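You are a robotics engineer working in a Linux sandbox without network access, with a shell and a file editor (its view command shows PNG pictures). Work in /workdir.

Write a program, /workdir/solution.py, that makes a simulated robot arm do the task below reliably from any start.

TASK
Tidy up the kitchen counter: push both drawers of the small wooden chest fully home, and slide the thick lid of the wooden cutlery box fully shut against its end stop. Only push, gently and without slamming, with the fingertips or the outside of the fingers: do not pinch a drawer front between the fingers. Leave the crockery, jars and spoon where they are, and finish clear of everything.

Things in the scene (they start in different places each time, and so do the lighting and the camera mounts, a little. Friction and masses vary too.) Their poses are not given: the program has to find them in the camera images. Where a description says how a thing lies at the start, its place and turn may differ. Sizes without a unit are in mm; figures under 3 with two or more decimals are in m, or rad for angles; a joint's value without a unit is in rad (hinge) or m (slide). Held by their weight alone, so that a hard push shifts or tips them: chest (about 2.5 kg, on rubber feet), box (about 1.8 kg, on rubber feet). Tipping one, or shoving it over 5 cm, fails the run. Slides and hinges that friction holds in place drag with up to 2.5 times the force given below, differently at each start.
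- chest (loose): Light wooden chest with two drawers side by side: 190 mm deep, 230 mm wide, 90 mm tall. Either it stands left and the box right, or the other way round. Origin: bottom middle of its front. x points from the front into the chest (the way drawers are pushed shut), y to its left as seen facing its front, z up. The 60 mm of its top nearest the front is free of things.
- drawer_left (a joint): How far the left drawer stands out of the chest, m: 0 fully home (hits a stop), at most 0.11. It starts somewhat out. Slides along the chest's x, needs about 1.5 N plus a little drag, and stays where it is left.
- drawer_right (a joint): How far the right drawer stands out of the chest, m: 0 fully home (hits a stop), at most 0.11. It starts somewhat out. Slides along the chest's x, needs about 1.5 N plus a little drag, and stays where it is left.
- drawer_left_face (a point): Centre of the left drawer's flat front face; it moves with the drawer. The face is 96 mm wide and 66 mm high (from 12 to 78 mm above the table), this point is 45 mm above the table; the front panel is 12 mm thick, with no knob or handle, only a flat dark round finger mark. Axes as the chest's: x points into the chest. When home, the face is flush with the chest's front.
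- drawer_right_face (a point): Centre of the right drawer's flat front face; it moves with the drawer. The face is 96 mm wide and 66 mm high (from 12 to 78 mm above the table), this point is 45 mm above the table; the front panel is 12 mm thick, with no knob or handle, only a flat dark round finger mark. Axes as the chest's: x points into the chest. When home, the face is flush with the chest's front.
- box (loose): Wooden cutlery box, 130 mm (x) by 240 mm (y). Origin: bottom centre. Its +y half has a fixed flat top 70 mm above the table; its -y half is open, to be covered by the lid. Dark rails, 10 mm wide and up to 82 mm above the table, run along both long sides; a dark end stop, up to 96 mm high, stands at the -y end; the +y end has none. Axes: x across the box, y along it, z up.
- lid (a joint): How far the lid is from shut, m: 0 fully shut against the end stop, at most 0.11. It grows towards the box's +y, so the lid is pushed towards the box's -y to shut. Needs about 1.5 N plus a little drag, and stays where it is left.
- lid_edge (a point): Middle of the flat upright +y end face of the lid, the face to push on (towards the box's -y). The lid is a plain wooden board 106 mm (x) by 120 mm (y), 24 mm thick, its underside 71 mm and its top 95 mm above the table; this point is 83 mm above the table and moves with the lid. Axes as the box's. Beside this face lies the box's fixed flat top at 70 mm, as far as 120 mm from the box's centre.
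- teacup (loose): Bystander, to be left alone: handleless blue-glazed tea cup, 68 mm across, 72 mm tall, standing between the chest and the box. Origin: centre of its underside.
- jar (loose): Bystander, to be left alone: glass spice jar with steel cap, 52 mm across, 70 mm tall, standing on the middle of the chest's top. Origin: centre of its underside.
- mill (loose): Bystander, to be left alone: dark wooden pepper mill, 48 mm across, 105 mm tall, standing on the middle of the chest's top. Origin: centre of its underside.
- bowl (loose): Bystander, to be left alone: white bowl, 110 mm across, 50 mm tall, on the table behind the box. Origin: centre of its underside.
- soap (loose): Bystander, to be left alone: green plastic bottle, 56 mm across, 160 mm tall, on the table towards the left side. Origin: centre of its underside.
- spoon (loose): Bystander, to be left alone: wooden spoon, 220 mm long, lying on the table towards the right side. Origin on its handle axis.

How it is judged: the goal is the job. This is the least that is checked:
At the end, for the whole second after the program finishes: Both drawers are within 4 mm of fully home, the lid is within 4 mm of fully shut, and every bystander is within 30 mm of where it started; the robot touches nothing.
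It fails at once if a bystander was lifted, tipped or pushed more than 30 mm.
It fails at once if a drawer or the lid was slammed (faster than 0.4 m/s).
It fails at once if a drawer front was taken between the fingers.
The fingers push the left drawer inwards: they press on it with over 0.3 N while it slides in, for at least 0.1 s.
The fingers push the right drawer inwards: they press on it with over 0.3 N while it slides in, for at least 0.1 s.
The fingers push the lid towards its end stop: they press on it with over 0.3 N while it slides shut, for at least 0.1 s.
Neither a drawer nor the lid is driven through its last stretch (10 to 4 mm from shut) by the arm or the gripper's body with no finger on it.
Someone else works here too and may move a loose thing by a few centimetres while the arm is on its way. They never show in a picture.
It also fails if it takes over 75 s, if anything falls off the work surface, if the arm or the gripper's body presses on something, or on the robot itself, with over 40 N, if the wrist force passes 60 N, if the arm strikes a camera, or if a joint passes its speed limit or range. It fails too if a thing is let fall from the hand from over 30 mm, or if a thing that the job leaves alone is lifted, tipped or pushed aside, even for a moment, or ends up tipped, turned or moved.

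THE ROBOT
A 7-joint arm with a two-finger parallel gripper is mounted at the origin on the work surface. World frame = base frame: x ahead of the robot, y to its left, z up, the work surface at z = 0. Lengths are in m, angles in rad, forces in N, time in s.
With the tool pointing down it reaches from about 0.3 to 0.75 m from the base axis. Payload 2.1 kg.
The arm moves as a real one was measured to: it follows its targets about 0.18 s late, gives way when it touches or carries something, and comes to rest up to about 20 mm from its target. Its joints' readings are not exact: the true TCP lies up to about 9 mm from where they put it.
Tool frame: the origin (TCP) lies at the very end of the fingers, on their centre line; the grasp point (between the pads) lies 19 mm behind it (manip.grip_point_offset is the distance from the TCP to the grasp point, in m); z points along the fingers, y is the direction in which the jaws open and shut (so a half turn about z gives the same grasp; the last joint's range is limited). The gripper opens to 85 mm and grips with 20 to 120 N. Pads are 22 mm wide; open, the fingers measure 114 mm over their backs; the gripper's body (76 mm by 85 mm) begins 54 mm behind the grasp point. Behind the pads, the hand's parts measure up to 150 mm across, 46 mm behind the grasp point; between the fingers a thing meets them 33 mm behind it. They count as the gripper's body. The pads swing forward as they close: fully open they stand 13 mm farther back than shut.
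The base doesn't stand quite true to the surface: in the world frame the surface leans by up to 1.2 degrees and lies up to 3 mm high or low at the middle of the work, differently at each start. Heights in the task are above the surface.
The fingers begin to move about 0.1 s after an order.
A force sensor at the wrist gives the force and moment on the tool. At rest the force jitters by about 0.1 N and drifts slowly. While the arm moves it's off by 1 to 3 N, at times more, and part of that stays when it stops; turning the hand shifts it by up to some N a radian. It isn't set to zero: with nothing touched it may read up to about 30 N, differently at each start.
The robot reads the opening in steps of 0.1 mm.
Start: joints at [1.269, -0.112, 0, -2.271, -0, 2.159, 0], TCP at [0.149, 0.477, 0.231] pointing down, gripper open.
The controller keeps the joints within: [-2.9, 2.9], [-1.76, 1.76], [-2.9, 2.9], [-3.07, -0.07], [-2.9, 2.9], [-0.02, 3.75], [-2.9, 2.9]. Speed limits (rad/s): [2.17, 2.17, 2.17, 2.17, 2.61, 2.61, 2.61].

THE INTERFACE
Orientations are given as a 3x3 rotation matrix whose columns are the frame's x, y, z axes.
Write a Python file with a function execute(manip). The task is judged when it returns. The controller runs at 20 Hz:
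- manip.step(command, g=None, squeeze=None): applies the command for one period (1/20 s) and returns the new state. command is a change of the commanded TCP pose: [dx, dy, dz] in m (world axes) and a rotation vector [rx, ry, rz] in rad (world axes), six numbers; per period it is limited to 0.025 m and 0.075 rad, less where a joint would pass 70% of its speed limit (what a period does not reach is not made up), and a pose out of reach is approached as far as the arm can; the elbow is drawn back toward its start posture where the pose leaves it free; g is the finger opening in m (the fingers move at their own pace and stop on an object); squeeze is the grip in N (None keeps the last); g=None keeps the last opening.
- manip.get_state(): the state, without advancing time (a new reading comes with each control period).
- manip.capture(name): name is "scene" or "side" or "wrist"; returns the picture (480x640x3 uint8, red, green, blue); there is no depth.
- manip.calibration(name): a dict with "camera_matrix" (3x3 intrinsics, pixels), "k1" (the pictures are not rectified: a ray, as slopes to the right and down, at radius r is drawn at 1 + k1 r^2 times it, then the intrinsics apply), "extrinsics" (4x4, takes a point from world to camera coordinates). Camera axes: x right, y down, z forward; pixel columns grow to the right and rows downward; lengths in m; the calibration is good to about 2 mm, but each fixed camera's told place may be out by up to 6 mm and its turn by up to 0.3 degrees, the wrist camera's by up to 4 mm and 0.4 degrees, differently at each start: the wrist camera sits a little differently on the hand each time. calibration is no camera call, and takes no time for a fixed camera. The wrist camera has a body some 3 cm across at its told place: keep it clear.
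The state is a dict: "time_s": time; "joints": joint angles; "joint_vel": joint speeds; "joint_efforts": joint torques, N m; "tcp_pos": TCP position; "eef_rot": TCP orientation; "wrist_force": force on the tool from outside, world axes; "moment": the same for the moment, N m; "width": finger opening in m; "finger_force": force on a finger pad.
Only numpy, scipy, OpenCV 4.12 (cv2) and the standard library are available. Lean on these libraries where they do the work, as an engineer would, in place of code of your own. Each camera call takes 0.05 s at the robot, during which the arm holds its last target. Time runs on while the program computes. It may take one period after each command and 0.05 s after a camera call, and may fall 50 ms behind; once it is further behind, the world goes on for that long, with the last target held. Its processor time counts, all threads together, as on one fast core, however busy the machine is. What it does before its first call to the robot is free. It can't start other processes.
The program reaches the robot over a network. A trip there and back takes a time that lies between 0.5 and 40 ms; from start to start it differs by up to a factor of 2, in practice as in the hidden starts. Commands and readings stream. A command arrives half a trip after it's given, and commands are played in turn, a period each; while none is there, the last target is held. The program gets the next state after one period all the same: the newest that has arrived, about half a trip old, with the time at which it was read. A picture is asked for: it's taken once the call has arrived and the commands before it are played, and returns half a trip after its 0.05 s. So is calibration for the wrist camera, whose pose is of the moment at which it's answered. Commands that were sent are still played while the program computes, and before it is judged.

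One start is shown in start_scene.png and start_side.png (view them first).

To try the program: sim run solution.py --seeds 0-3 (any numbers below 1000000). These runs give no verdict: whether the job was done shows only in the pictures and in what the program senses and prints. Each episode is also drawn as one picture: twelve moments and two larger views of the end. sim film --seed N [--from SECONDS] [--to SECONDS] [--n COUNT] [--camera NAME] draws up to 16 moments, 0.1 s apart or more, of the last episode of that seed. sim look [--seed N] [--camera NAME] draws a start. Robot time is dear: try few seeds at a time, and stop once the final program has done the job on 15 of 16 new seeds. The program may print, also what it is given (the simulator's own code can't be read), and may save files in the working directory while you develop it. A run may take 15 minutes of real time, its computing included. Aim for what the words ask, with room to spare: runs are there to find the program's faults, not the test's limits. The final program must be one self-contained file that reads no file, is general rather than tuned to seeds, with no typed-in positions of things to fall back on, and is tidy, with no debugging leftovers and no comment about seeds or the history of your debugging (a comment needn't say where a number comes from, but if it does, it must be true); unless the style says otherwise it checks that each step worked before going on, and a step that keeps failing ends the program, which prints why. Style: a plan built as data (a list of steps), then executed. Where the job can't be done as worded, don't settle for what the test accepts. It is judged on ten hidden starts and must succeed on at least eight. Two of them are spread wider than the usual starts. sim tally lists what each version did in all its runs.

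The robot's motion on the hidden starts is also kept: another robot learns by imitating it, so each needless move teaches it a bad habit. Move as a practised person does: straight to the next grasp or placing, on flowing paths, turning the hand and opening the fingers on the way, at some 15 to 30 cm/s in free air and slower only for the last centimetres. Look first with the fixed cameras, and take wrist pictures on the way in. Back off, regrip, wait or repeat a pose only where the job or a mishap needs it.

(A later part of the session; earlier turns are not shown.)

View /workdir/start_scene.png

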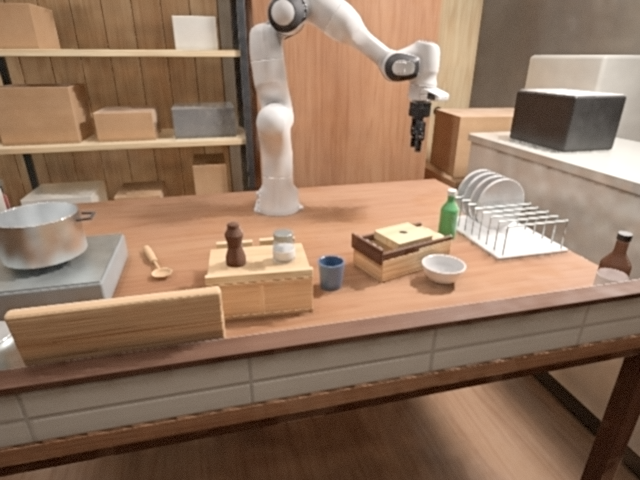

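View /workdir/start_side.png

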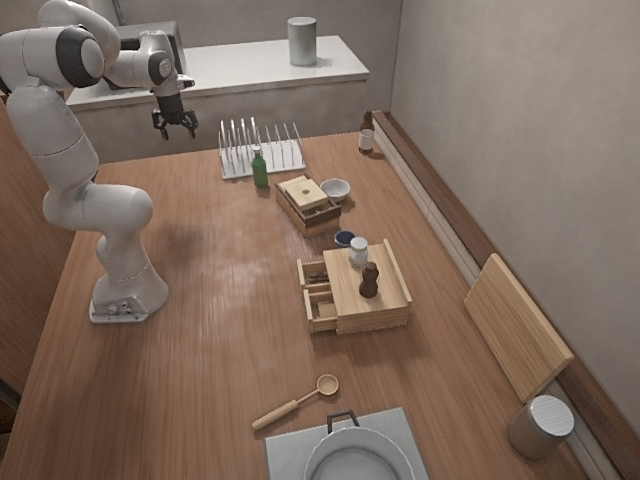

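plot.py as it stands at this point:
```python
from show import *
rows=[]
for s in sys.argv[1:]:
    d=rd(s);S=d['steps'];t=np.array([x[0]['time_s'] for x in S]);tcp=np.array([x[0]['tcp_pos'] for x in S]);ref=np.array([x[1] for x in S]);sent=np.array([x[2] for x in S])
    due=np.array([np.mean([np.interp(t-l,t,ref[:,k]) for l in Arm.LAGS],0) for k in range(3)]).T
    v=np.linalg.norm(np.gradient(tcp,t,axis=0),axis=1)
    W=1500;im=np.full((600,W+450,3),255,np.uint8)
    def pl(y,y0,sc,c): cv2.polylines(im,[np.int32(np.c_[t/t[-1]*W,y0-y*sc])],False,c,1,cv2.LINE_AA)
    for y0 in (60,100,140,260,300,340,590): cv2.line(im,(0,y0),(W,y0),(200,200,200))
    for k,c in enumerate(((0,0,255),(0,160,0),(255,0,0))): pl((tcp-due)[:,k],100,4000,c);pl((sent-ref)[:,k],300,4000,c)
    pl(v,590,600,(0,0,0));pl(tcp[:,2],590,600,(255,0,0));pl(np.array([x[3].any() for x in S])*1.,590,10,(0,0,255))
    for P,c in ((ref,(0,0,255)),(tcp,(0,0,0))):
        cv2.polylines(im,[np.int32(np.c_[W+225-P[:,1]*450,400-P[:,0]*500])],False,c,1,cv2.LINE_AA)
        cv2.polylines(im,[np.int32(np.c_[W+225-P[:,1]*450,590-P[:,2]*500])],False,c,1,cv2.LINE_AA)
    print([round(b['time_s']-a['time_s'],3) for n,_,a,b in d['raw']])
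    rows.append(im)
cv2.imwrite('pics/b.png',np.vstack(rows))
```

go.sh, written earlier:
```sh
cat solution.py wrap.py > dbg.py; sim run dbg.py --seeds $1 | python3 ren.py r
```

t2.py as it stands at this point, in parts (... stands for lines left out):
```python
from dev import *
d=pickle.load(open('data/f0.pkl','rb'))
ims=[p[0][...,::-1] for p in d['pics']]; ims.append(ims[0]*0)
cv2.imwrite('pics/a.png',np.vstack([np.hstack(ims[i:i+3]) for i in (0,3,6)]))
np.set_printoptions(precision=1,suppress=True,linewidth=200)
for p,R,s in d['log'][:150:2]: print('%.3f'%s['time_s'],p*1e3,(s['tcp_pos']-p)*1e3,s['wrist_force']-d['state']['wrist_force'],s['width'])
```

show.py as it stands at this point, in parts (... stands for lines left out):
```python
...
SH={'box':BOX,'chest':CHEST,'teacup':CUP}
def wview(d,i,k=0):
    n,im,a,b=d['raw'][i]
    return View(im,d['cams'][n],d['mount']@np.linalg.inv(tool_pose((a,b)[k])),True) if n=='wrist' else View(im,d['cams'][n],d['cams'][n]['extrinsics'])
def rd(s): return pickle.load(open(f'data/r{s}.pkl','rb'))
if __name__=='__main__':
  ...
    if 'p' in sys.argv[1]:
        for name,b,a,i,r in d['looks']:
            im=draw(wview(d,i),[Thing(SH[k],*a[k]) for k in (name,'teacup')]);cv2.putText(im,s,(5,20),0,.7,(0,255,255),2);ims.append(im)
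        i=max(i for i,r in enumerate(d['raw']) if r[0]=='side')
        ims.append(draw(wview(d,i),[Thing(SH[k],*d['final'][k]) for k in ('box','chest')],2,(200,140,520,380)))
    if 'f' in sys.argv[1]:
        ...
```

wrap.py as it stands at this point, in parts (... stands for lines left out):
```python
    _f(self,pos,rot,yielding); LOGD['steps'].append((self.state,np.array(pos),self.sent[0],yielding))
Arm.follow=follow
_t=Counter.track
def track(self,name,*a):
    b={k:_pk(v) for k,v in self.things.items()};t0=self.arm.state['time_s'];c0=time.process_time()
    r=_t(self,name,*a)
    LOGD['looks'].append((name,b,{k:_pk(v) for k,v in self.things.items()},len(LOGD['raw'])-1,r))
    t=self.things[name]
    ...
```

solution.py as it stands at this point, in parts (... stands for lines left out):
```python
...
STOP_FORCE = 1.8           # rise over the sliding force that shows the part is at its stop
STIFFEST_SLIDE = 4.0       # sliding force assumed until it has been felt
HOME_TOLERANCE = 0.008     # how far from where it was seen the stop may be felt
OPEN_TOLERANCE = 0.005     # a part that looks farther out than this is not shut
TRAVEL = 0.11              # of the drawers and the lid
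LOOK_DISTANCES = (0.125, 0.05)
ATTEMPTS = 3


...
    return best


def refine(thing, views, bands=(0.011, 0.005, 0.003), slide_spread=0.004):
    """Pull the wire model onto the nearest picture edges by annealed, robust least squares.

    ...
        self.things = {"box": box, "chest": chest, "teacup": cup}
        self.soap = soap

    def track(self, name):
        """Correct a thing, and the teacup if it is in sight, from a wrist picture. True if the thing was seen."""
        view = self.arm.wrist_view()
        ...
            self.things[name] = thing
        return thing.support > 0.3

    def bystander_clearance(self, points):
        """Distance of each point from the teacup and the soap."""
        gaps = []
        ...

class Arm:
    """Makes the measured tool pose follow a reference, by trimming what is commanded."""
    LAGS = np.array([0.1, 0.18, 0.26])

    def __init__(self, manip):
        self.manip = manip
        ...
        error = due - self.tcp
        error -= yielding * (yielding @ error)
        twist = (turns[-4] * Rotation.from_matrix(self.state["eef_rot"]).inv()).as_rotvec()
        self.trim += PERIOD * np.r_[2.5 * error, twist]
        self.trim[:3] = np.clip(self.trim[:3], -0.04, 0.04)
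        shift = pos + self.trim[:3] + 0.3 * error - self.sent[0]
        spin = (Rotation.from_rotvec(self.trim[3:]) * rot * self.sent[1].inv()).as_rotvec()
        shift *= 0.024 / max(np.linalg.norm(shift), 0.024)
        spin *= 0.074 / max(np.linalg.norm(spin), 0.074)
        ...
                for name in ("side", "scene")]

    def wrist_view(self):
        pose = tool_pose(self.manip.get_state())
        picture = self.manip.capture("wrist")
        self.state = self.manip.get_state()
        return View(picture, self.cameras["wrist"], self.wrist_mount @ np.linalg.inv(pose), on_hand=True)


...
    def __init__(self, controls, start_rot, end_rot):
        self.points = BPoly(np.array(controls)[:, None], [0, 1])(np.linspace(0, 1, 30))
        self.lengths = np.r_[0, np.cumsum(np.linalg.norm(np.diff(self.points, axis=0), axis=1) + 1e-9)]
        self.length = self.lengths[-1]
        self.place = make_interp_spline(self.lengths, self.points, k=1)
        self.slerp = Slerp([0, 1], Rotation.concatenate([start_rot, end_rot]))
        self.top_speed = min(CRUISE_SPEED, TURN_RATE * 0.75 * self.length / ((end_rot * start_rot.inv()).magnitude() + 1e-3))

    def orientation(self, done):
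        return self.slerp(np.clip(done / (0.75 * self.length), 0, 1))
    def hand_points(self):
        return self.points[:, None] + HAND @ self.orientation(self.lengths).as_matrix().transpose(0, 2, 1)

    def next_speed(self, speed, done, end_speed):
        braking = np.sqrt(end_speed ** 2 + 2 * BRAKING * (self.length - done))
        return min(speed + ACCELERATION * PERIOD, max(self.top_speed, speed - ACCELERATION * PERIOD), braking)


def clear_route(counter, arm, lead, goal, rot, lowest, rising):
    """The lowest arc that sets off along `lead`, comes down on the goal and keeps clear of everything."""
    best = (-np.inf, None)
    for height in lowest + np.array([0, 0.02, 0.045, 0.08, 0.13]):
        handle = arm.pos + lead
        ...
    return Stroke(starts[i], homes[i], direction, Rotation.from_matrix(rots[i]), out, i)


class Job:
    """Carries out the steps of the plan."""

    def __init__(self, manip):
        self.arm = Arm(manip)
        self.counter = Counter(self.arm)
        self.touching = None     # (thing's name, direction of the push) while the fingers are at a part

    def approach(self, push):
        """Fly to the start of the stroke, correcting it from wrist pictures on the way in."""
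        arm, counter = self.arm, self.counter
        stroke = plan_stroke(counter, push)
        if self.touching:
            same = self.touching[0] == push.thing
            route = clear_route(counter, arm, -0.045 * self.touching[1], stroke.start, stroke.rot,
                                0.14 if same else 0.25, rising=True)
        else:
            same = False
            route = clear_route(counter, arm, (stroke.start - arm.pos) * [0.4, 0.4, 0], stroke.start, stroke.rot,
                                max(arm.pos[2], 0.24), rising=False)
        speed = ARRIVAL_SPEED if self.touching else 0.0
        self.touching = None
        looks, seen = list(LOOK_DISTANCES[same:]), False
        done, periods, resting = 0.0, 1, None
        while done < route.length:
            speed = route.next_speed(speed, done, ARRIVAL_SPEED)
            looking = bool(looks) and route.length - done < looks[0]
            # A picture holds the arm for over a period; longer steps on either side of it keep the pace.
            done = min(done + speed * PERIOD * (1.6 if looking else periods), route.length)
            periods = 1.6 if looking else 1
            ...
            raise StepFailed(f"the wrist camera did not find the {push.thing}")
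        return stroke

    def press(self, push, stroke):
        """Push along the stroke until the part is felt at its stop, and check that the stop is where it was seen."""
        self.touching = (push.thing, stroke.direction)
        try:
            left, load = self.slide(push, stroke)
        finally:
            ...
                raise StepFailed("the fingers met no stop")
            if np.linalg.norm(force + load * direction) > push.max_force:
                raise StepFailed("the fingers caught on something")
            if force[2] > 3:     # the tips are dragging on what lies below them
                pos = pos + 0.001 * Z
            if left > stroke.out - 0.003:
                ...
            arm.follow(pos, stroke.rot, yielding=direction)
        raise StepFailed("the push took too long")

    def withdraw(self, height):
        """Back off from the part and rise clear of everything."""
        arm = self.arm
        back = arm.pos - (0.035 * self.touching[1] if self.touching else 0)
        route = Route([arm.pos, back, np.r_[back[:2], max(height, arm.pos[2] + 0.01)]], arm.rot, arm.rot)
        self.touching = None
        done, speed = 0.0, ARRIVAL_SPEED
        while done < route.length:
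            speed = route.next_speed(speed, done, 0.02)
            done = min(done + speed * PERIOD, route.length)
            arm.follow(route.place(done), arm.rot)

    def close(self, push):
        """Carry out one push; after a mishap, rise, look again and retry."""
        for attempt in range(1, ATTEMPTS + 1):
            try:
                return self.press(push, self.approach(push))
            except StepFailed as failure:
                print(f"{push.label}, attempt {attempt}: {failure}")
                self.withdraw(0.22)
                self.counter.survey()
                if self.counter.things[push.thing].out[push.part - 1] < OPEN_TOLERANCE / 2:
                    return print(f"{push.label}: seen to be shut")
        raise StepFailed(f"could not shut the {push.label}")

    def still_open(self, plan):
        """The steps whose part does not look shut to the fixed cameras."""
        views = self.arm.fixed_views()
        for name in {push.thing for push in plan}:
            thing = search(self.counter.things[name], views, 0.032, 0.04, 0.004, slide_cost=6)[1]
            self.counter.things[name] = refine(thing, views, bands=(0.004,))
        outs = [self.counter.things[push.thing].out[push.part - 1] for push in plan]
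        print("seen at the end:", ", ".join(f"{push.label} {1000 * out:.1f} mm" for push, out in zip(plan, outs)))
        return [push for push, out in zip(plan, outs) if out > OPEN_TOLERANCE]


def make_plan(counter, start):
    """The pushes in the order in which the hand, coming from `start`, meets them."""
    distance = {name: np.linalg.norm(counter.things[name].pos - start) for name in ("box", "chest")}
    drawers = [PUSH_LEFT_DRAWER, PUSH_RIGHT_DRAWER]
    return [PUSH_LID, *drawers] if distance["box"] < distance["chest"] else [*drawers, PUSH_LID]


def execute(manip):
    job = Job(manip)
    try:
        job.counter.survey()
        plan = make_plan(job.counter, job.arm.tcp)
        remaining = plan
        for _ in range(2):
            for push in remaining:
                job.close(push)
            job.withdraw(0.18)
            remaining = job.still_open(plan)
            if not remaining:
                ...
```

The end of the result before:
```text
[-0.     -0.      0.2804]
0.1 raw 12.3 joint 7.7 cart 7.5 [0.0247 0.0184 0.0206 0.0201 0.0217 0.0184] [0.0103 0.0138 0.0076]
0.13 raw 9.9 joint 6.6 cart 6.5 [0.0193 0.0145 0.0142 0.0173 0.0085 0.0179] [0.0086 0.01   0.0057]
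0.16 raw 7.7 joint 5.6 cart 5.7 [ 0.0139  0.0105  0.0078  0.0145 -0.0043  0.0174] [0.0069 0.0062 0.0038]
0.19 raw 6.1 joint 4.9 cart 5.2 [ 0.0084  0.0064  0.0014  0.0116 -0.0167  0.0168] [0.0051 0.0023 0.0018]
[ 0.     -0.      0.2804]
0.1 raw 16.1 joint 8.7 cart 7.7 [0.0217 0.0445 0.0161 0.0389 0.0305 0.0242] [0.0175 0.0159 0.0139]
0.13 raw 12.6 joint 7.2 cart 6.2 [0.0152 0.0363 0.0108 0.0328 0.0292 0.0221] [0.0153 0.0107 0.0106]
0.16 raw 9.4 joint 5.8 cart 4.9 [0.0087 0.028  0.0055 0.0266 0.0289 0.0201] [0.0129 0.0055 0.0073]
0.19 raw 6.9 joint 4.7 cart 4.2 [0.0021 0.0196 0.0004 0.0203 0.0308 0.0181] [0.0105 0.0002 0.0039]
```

```bash
cd /workdir; python3 - <<'E'
s=open('solution.py').read()
def rep(a,b):
    global s
    assert a in s,a
    s=s.replace(a,b)
rep("    LAGS = np.array([0.1, 0.18, 0.26])\n","    LAGS = np.array([0.11, 0.17, 0.23])\n    FRICTION_LEAD = np.array([0.009, 0.005, 0.005])     # radial, tangential, vertical\n")
rep("np.r_[2.5 * error, twist]","np.r_[2.0 * error, twist]")
rep('''        shift = pos + self.trim[:3] + 0.3 * error - self.sent[0]
''','''        axes = turn(Z, np.arctan2(pos[1], pos[0]))
        lead = axes @ (self.FRICTION_LEAD * np.tanh((pos - self.pos) @ axes / PERIOD / 0.03))
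        shift = pos + lead + self.trim[:3] + 0.4 * error - self.sent[0]
''')
rep('''        pose = tool_pose(self.manip.get_state())
        picture = self.manip.capture("wrist")
        self.state = self.manip.get_state()
''','''        """A wrist picture, placed where the hand was one period before the call returned."""
        before = self.manip.get_state()
        picture = self.manip.capture("wrist")
        self.state = self.manip.get_state()
        share = 1 - PERIOD / max(self.state["time_s"] - before["time_s"], PERIOD)
        pose = (1 - share) * tool_pose(before) + share * tool_pose(self.state)
''')
rep('''        self.top_speed = min(CRUISE_SPEED, TURN_RATE * 0.75 * self.length / ((end_rot * start_rot.inv()).magnitude() + 1e-3))
''','''        turning_time = (end_rot * start_rot.inv()).magnitude() / TURN_RATE / 0.75
        self.top_speed = min(CRUISE_SPEED, self.length / max(turning_time, 1.0))
''')
rep('''    def next_speed(self, speed, done, end_speed):
        braking = np.sqrt(end_speed ** 2 + 2 * BRAKING * (self.length - done))
        return min(speed + ACCELERATION * PERIOD, max(self.top_speed, speed - ACCELERATION * PERIOD), braking)
''','''    def next_speed(self, speed, done):
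        braking = np.sqrt(ARRIVAL_SPEED ** 2 + 2 * BRAKING * (self.length - done))
        return min(speed + ACCELERATION * PERIOD, self.top_speed, braking)
''')
a=s.index("class Job:");b=s.index("    def press(")
s=s[:a]+'''class Job:
    """Carries out the steps of the plan."""

    def __init__(self, manip):
        self.arm = Arm(manip)
        self.counter = Counter(self.arm)
        self.leaving = None     # (push, stroke) from which the fingers have yet to back off

    def out(self, push):
        return self.counter.things[push.thing].out[push.part - 1]

    def travel(self, route, speed, until):
        """Follow the route until `until(distance left)` holds or it ends; returns the speed and the heading.

        A picture holds the arm for over a period, so the steps on either side of one are longer.
        """
        done, periods = 0.0, 1.6
        while done < route.length:
            speed = route.next_speed(speed, done)
            ending = until(route.length - done)
            done = min(done + speed * PERIOD * (1.6 if ending else periods), route.length)
            periods = 1
            self.arm.follow(route.place(done), route.orientation(done))
            if ending:
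                break
        return speed, unit(route.place(done, 1))

'''+s[b:]
open('solution_try.py','w').write(s)
E
cat > t9.py <<'E'
from show import *
f=pickle.load(open('data/f0.pkl','rb'));mount=f['wrist'][1]['extrinsics']@tool_pose(f['state'])
V=[(View(p[0],p[1],mount@np.linalg.inv(tool_pose(p[2])),True),Thing(CUP,np.array([.462,.142,0]),np.eye(3),np.zeros(0))) for p in f['pics'][:6]]
d=rd(1);V+=[(wview(d,l[3]),Thing(CUP,*l[1]['teacup'])) for l in d['looks'][2:4]]
ims=[]
for v,c in V:
    sc,t=search(c,[v],.04,0,.004);t=refine(t,[v],bands=(.008,.004));print(v.shows(c.edges(v)[1]).mean(),round(sc,1),desc(t));ims.append(draw(v,[t],.7))
cv2.imwrite('pics/a.png',grid(ims,4))
E
python3 t9.py
```

View /workdir/pics/a.png

```text
1.0 12.6 [483.8 136.6  -0.6] yaw 0.0 tilt [ 0. -0.] out [] sup 0.59
1.0 12.9 [478.7 138.7   0.8] yaw -0.0 tilt [-0. -0.] out [] sup 0.53
1.0 9.5 [479.1 138.    1.5] yaw 0.0 tilt [-0. -0.] out [] sup 0.57
1.0 12.5 [480.2 140.2  -0. ] yaw 0.0 tilt [ 0. -0.] out [] sup 0.50
1.0 14.2 [482.6 139.3  -2.5] yaw -0.0 tilt [0. 0.] out [] sup 0.40
1.0 13.6 [482.4 140.6  -2.4] yaw 0.0 tilt [0. 0.] out [] sup 0.40
0.65 5.6 [654.  -27.7   0. ] yaw 0.0 tilt [0. 0.] out [] sup 0.00
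0.25 2.8 [654.  -31.7   0. ] yaw 0.0 tilt [0. 0.] out [] sup 0.00
```

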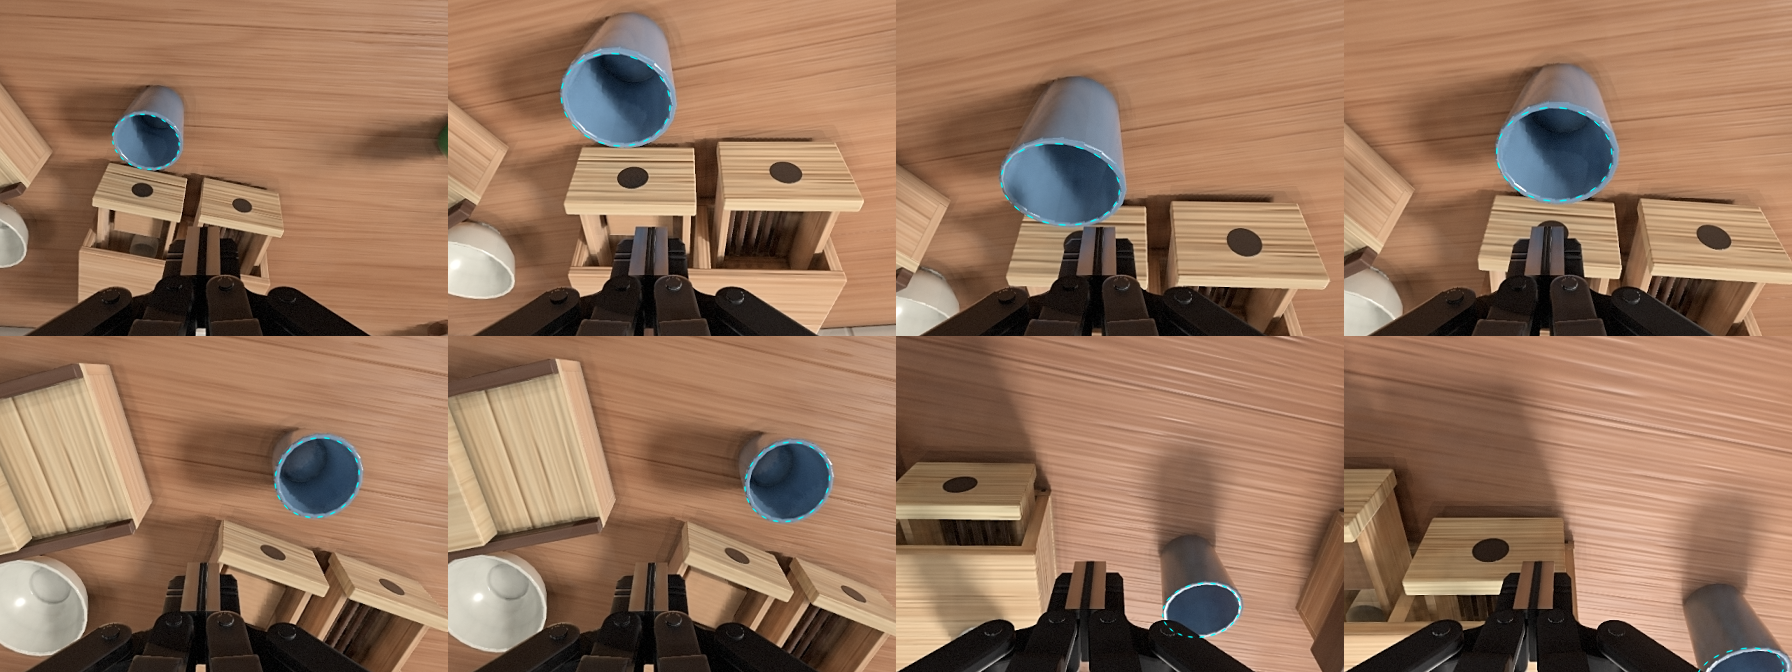

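```bash
cd /workdir; cp solution_try.py solution.py; rm solution_try.py; python3 - <<'E'
s=open('solution.py').read()
def rep(a,b):
    global s
    assert a in s,a
    s=s.replace(a,b)
def cut(a,b,new):
    global s
    i=s.index(a);j=s.index(b,i) if b else len(s)
    s=s[:i]+new+s[j:]
rep("Z, 33)]","Z, 32)]")
rep("LOOK_DISTANCES = (0.125, 0.05)\n","LOOK_DISTANCES = (0.125, 0.05)   # before the start of a push\nCHECK_HEIGHT = 0.13              # of the look back at what has been shut\n")
cut("    def track(self","    def bystander_clearance",'''    def track(self, name, slides_known=True):
        """Correct a thing, and the teacup if it is in sight, from a wrist picture. True if the thing was seen."""
        view = self.arm.wrist_view()
        slide_reach, slide_cost = (0.03, 5) if slides_known else (TRAVEL, 0)
        thing = search(self.things[name], [view], 0.06, 0.2, 0.006, slide_reach, slide_cost)[1]
        thing = refine(thing, [view])
        if thing.support < 0.3:
            return False
        self.things[name] = thing
        cup = self.things["teacup"]
        score, cup = search(replace(cup, pos=np.r_[cup.pos[:2], thing.pos[2]]), [view], 0.05, 0, 0.003)
        if score > 0.4 * len(CUP.points):
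            self.things["teacup"] = cup
        return True

''')
rep("slide_spread=0.004","slide_spread=0.003")
rep('''        self.length = self.lengths[-1]
''','''        self.length, self.done = self.lengths[-1], 0.0
''')
cut("    def next_speed","\n\ndef clear_route",'''    def left(self):
        return self.length - self.done

    def heading(self):
        return unit(self.place(self.done, 1))
''')
cut("class Job:","    def press(",'''class Job:
    """Carries out the steps of the plan."""

    def __init__(self, manip):
        self.arm = Arm(manip)
        self.counter = Counter(self.arm)
        self.aside = (self.arm.pos, self.arm.rot)    # where the arm hides nothing from the fixed cameras
        self.speed = 0.0
        self.pushed, self.back = None, np.zeros(3)   # the thing the fingers are at, and the way off it

    def out(self, push):
        return self.counter.things[push.thing].out[push.part - 1]

    def fly(self, route, until=lambda: False, guarded=False):
        """Follow the route to its end, or until it is time for a picture."""
        arm = self.arm
        resting = arm.force(4)
        held = route.done > 0 or guarded
        while route.left() > 0:
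            braking = np.sqrt(ARRIVAL_SPEED ** 2 + 2 * BRAKING * route.left())
            self.speed = min(self.speed + ACCELERATION * PERIOD, route.top_speed, braking)
            picture_due = until()
            # A picture holds the arm for over a period; longer steps on either side of it keep the pace.
            route.done = min(route.done + self.speed * PERIOD * (1.6 if held or picture_due else 1), route.length)
            held = False
            arm.follow(route.place(route.done), route.orientation(route.done))
            if guarded and np.linalg.norm(arm.force() - resting) > BUMP_FORCE:
                raise StepFailed("the hand touched something on the way in")
            if picture_due:
                return

    def approach(self, push):
        """Fly to the start of the stroke, looking back at what was shut and ahead at what is next."""
        arm, counter = self.arm, self.counter
        stroke = plan_stroke(counter, push)
        behind, self.pushed = self.pushed, None
        near = behind == push.thing
        if behind:
            lead, lowest = 0.04 * self.back, 0.14 if near else 0.25
        else:
            lead, lowest = (stroke.start - arm.pos) * [0.4, 0.4, 0], max(arm.pos[2], 0.24)
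        route = clear_route(counter, arm, lead, stroke.start, stroke.rot, lowest, rising=bool(behind))
        top_speed = route.top_speed
        if behind and not near:
            self.fly(route, until=lambda: arm.tcp[2] > CHECK_HEIGHT or route.left() < 2 * LOOK_DISTANCES[0])
            counter.track(behind)
        seen = []
        for distance in LOOK_DISTANCES[-1:] if near else LOOK_DISTANCES:
            self.fly(route, until=lambda: route.left() < distance, guarded=bool(seen))
            seen.append(counter.track(push.thing))
            stroke = plan_stroke(counter, push, stroke)
            lead = route.heading() * np.linalg.norm(stroke.start - arm.pos) / 3
            lowest = stroke.start[2] + 0.45 * (arm.pos[2] - stroke.start[2])
            route = clear_route(counter, arm, lead, stroke.start, stroke.rot, lowest, rising=False)
            route.top_speed = top_speed
        if not any(seen):
            raise StepFailed(f"the wrist camera did not find the {push.thing}")
        self.fly(route, guarded=True)
        return stroke

''')
rep("self.touching = (push.thing, stroke.direction)\n        try:","self.pushed, self.back, self.speed = push.thing, -stroke.direction, ARRIVAL_SPEED\n        try:")
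rep("if force[2] > 3:     # the tips","if force[2] > 3 and pos[2] < stroke.start[2] + 0.004:     # the tips")
cut("    def withdraw","def make_plan",'''    def withdraw(self, height):
        """Back off from the part and rise clear of everything."""
        arm = self.arm
        back = arm.pos + (0.03 * self.back if self.pushed else 0)
        self.pushed, self.speed = None, ARRIVAL_SPEED
        self.fly(Route([arm.pos, back, np.r_[back[:2], max(height, arm.pos[2] + 0.01)]], arm.rot, arm.rot))
        self.speed = 0.0

    def recover(self, push):
        """Rise and find the thing again: with the wrist camera, or else with the fixed ones."""
        self.withdraw(0.23)
        if not self.counter.track(push.thing, slides_known=False):
            place, rot = self.aside
            self.fly(Route([self.arm.pos, place], self.arm.rot, rot))
            self.speed = 0.0
            self.counter.survey()

    def close(self, push):
        """Carry out one push; after a mishap, look again and retry."""
        for attempt in range(1, ATTEMPTS + 1):
            try:
                self.press(push, self.approach(push))
                return
            except StepFailed as failure:
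                print(f"{push.label}, attempt {attempt}: {failure}")
            self.recover(push)
            if self.out(push) < OPEN_TOLERANCE / 2:
                print(f"{push.label}: seen to be shut")
                return
        raise StepFailed(f"could not shut the {push.label}")

    def run(self, plan):
        """Carry out the plan, and once more any step whose part looked open on the way out."""
        steps = plan
        for _ in range(2):
            for push in steps:
                self.close(push)
            self.withdraw(0.16)
            self.counter.track(steps[-1].thing)
            print("last seen:", ", ".join(f"{push.label} {1000 * self.out(push):.1f} mm out" for push in plan))
            steps = [push for push in plan if self.out(push) > OPEN_TOLERANCE]
            if not steps:
                return
        raise StepFailed("still open: " + ", ".join(push.label for push in steps))


''')
cut("def execute",None,'''def execute(manip):
    job = Job(manip)
    try:
        job.counter.survey()
        job.run(make_plan(job.counter, job.arm.tcp))
    except StepFailed as failure:
        print("giving up:", failure)
    else:
        print("done: both drawers and the lid are shut")
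''')
rep("OPEN_TOLERANCE = 0.005","OPEN_TOLERANCE = 0.004")
open('solution.py','w').write(s)
E
sed -i 's/def track(self,name,\*a)/def track(self,name,*a,**k)/; s/_t(self,name,\*a)/_t(self,name,*a,**k)/' wrap.py
python3 - <<'E'
s=open('/workdir/show.py').read()
s=s.replace("d['mount']@np.linalg.inv(tool_pose((a,b)[k]))","d['mount']@np.linalg.inv(tool_pose(a)+(1-.05/(b['time_s']-a['time_s']))*(tool_pose(b)-tool_pose(a)))")
i=s.index("        i=max(i for");j=s.index("    if 'f' in")
s=s[:i]+"        ims+=[ims[0]*0]*(-len(ims)%7)\n"+s[j:]
i=s.index("  if ims:")
s=s[:i]+"  if ims: cv2.imwrite('pics/a.png',cv2.resize(grid(ims,7),None,fx=.45,fy=.45,interpolation=cv2.INTER_AREA))\n"
open('/workdir/show.py','w').write(s)
E
sh go.sh 0,2,9,13 || true; python3 show.py p 0 2 9 13; python3 plot.py 0 2 9
```

View /workdir/pics/a.png

View /workdir/pics/b.png

```text
seed 0: ran (15.76 s, 0.73 s of it while the program computed)
  peaks (forces smoothed over 0.04 s; joint_speed as a share of its limit): {'wrist_N': 8.52, 'joint_speed': 0.48}
  printed:
     look 2.67 cpu 70 chest True tcp [461. 273. 178.] pos [638.3 158.3   7.6] d [17.  -5.8  2.8] yaw -15.0 [79.6 71.9] sup 0.47 cup d [ 9. -3.  8.] 0.00
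     look 3.08 cpu 51 chest True tcp [524. 242. 115.] pos [635.2 164.4   9.8] d [-3.   6.   2.2] yaw -13.0 [78.7 72.8] sup 0.52 cup d [0. 0. 0.] 0.00
    left drawer: pushed 79 mm, stop felt with 6.4 N at -2 mm from where it was seen
     look 6.74 cpu 47 chest True tcp [539. 147. 107.] pos [638.5 163.4  10.4] d [ 3.2 -0.9  0.5] yaw -12.6 [-2.  75.7] sup 0.47 cup d [0. 3. 3.] 0.00
    right drawer: pushed 76 mm, stop felt with 5.9 N at -1 mm from where it was seen
     look 9.91 cpu 40 chest True tcp [576.  85. 150.] pos [642.5 163.8   7.4] d [ 4.   0.3 -2.9] yaw -12.7 [-2.  0.] sup 0.38 cup d [0. 0. 0.] 0.00
     look 10.37 cpu 45 box True tcp [511.  -9. 193.] pos [ 525.9 -134.2    8.2] d [11.5 -1.   4.7] yaw 21.6 [34.6] sup 0.52 cup d [ 6. -6. -2.] 0.00
     look 10.72 cpu 68 box True tcp [492. -56. 145.] pos [ 526.8 -135.6    6.5] d [ 0.9 -1.4 -1.7] yaw 21.7 [35.] sup 0.51 cup d [0. 0. 0.] 0.00
    lid: pushed 35 mm, stop felt with 5.4 N at +3 mm from where it was seen
     look 14.39 cpu 69 box True tcp [512. -97. 153.] pos [ 527.2 -135.6    7.9] d [0.4 0.  1.4] yaw 21.6 [0.3] sup 0.56 cup d [0. 0. 0.] 0.00
    last seen: left drawer -2.0 mm out, right drawer 0.0 mm out, lid 0.3 mm out
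    done: both drawers and the lid are shut
    T 14.4583
seed 2: ran (15.67 s, 0.36 s of it while the program computed)
  peaks (forces smoothed over 0.04 s; joint_speed as a share of its limit): {'wrist_N': 8.2, 'joint_speed': 0.34}
  printed:
     look 2.19 cpu 46 chest True tcp [428. 361. 178.] pos [579.3 299.9   4.3] d [11.  -1.3  1.7] yaw -12.0 [64.2 59.8] sup 0.54 cup d [0. 0. 0.] 0.00
     look 2.56 cpu 57 chest True tcp [471. 343. 117.] pos [576.8 301.4   8.5] d [-2.5  1.5  4.1] yaw -12.0 [64.3 59.9] sup 0.66 cup d [0. 0. 0.] 0.00
    left drawer: pushed 64 mm, stop felt with 6.1 N at -3 mm from where it was seen
     look 5.97 cpu 48 chest True tcp [487. 273. 113.] pos [580.4 301.5   9.4] d [3.6 0.1 0.9] yaw -11.5 [ 0.  62.9] sup 0.39 cup d [0. 0. 0.] 0.00
    right drawer: pushed 63 mm, stop felt with 5.1 N at -3 mm from where it was seen
     look 9.24 cpu 45 chest True tcp [537. 196. 161.] pos [586.1 300.   11.1] d [ 5.7 -1.5  1.7] yaw -12.0 [2.3 2.2] sup 0.40 cup d [0. 0. 0.] 0.00
     look 10.16 cpu 51 box True tcp [587. -43. 173.] pos [ 574.2 -191.6    0.2] d [ 3.6 -7.4  3. ] yaw -25.5 [41.5] sup 0.35 cup d [ 9. -6.  0.] 0.00
     look 10.53 cpu 63 box True tcp [ 599. -101.  130.] pos [ 574.7 -191.7   -0.8] d [ 0.5 -0.1 -0.9] yaw -25.5 [42.] sup 0.43 cup d [0. 0. 0.] 0.00
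    lid: pushed 42 mm, stop felt with 5.3 N at +3 mm from where it was seen
     look 14.29 cpu 64 box True tcp [ 591. -154.  157.] pos [ 576.  -192.3    0.2] d [ 1.3 -0.6  1. ] yaw -25.7 [-1.] sup 0.53 cup d [0. 0. 0.] 0.00
    last seen: left drawer 2.3 mm out, right drawer 2.2 mm out, lid -1.0 mm out
    done: both drawers and the lid are shut
    T 14.3583
seed 9: ran (16.02 s, 0.34 s of it while the program computed)
  peaks (forces smoothed over 0.04 s; joint_speed as a share of its limit): {'wrist_N': 7.48, 'joint_speed': 0.34}
  printed:
     look 1.98 cpu 53 box True tcp [434. 347. 191.] pos [550.9 254.8   1.2] d [12.4 -3.9  4.2] yaw 22.9 [39.2] sup 0.42 cup d [0. 0. 0.] 0.00
     look 2.39 cpu 65 box True tcp [493. 324. 131.] pos [549.5 257.9   3. ] d [-1.4  3.1  1.9] yaw 23.5 [38.5] sup 0.48 cup d [0. 0. 0.] 0.00
    lid: pushed 39 mm, stop felt with 5.6 N at +4 mm from where it was seen
     look 5.80 cpu 69 box True tcp [523. 232. 164.] pos [551.8 253.9   6.3] d [ 2.3 -4.   3.3] yaw 23.1 [-0.1] sup 0.38 cup d [0. 0. 0.] 0.00
     look 6.87 cpu 74 chest True tcp [534. -53. 165.] pos [ 634.6 -179.     0.4] d [  6.9 -12.3   4.2] yaw 5.0 [47.1 51.7] sup 0.43 cup d [12. -6.  0.] 0.00
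     look 7.23 cpu 74 chest True tcp [ 533. -110.  110.] pos [ 633.1 -176.2    6.6] d [-1.5  2.8  6.2] yaw 5.5 [47.8 51.1] sup 0.50 cup d [0. 0. 0.] 0.00
    left drawer: pushed 48 mm, stop felt with 5.2 N at +8 mm from where it was seen
     look 10.89 cpu 75 chest True tcp [ 556. -220.  112.] pos [ 639.9 -177.7    5.7] d [ 6.8 -1.5 -0.9] yaw 3.8 [ 1.7 54.3] sup 0.43 cup d [0. 0. 0.] 0.00
    right drawer: pushed 54 mm, stop felt with 4.7 N at +3 mm from where it was seen
     look 14.65 cpu 92 chest True tcp [ 608. -237.  156.] pos [ 644.7 -175.5    4.8] d [ 4.7  2.2 -0.9] yaw 4.8 [2.7 1.3] sup 0.53 cup d [0. 0. 0.] 0.00
    last seen: lid -0.1 mm out, left drawer 2.7 mm out, right drawer 1.3 mm out
    done: both drawers and the lid are shut
    T 14.7167
seed 13: ran (16.12 s, 0.39 s of it while the program computed)
  peaks (forces smoothed over 0.04 s; joint_speed as a share of its limit): {'wrist_N': 8.22, 'joint_speed': 0.33}
  printed:
     look 2.12 cpu 64 box True tcp [474. 385. 187.] pos [538.5 245.9   5.1] d [8.3 0.6 7. ] yaw 2.6 [82.3] sup 0.52 cup d [0. 0. 0.] 0.00
     look 2.49 cpu 45 box True tcp [530. 370. 133.] pos [538.6 247.8   4.7] d [ 0.1  1.9 -0.4] yaw 3.2 [82.] sup 0.46 cup d [0. 0. 0.] 0.00
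    lid: pushed 82 mm, stop felt with 4.9 N at +5 mm from where it was seen
     look 6.41 cpu 48 box True tcp [548. 234. 165.] pos [541.  247.6   6.9] d [ 2.5 -0.2  2.2] yaw 2.9 [-0.5] sup 0.51 cup d [0. 0. 0.] 0.00
     look 7.42 cpu 49 chest True tcp [517. -41. 164.] pos [ 631.8 -185.3    2.1] d [ 9.8 -7.5  7.7] yaw -7.5 [84.3 45.2] sup 0.45 cup d [15.  0.  2.] 0.00
     look 7.78 cpu 56 chest True tcp [514. -95. 114.] pos [ 630.8 -186.2    3.5] d [-0.9 -0.9  1.4] yaw -7.6 [84.3 45.2] sup 0.62 cup d [0. 0. 0.] 0.00
    left drawer: pushed 84 mm, stop felt with 5.1 N at -1 mm from where it was seen
     look 11.44 cpu 71 chest True tcp [ 545. -215.  109.] pos [ 634.9 -186.2    5. ] d [4.  0.  1.5] yaw -7.2 [ 3.2 48.5] sup 0.59 cup d [0. 0. 0.] 0.00
    right drawer: pushed 49 mm, stop felt with 5.9 N at -2 mm from where it was seen
     look 14.76 cpu 45 chest True tcp [ 588. -238.  153.] pos [ 634.7 -185.1    3.5] d [-0.2  1.  -1.4] yaw -6.1 [-2.8  1.1] sup 0.46 cup d [0. 0. 0.] 0.00
    last seen: lid -0.5 mm out, left drawer -2.8 mm out, right drawer 1.1 mm out
    done: both drawers and the lid are shut
    T 14.825
seed 0 drawn, picture: /workdir/pics/film_33_0.png
seed 2 drawn, picture: /workdir/pics/film_33_2.png
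seed 9 drawn, picture: /workdir/pics/film_33_9.png
seed 13 drawn, picture: /workdir/pics/film_33_13.png
4 run
[0.067, 0.058, 0.058, 0.067, 0.067, 0.058, 0.058, 0.067, 0.067]
[0.058, 0.067, 0.067, 0.067, 0.067, 0.067, 0.067, 0.067, 0.067]
[0.067, 0.058, 0.067, 0.058, 0.067, 0.067, 0.058, 0.058, 0.067]
```

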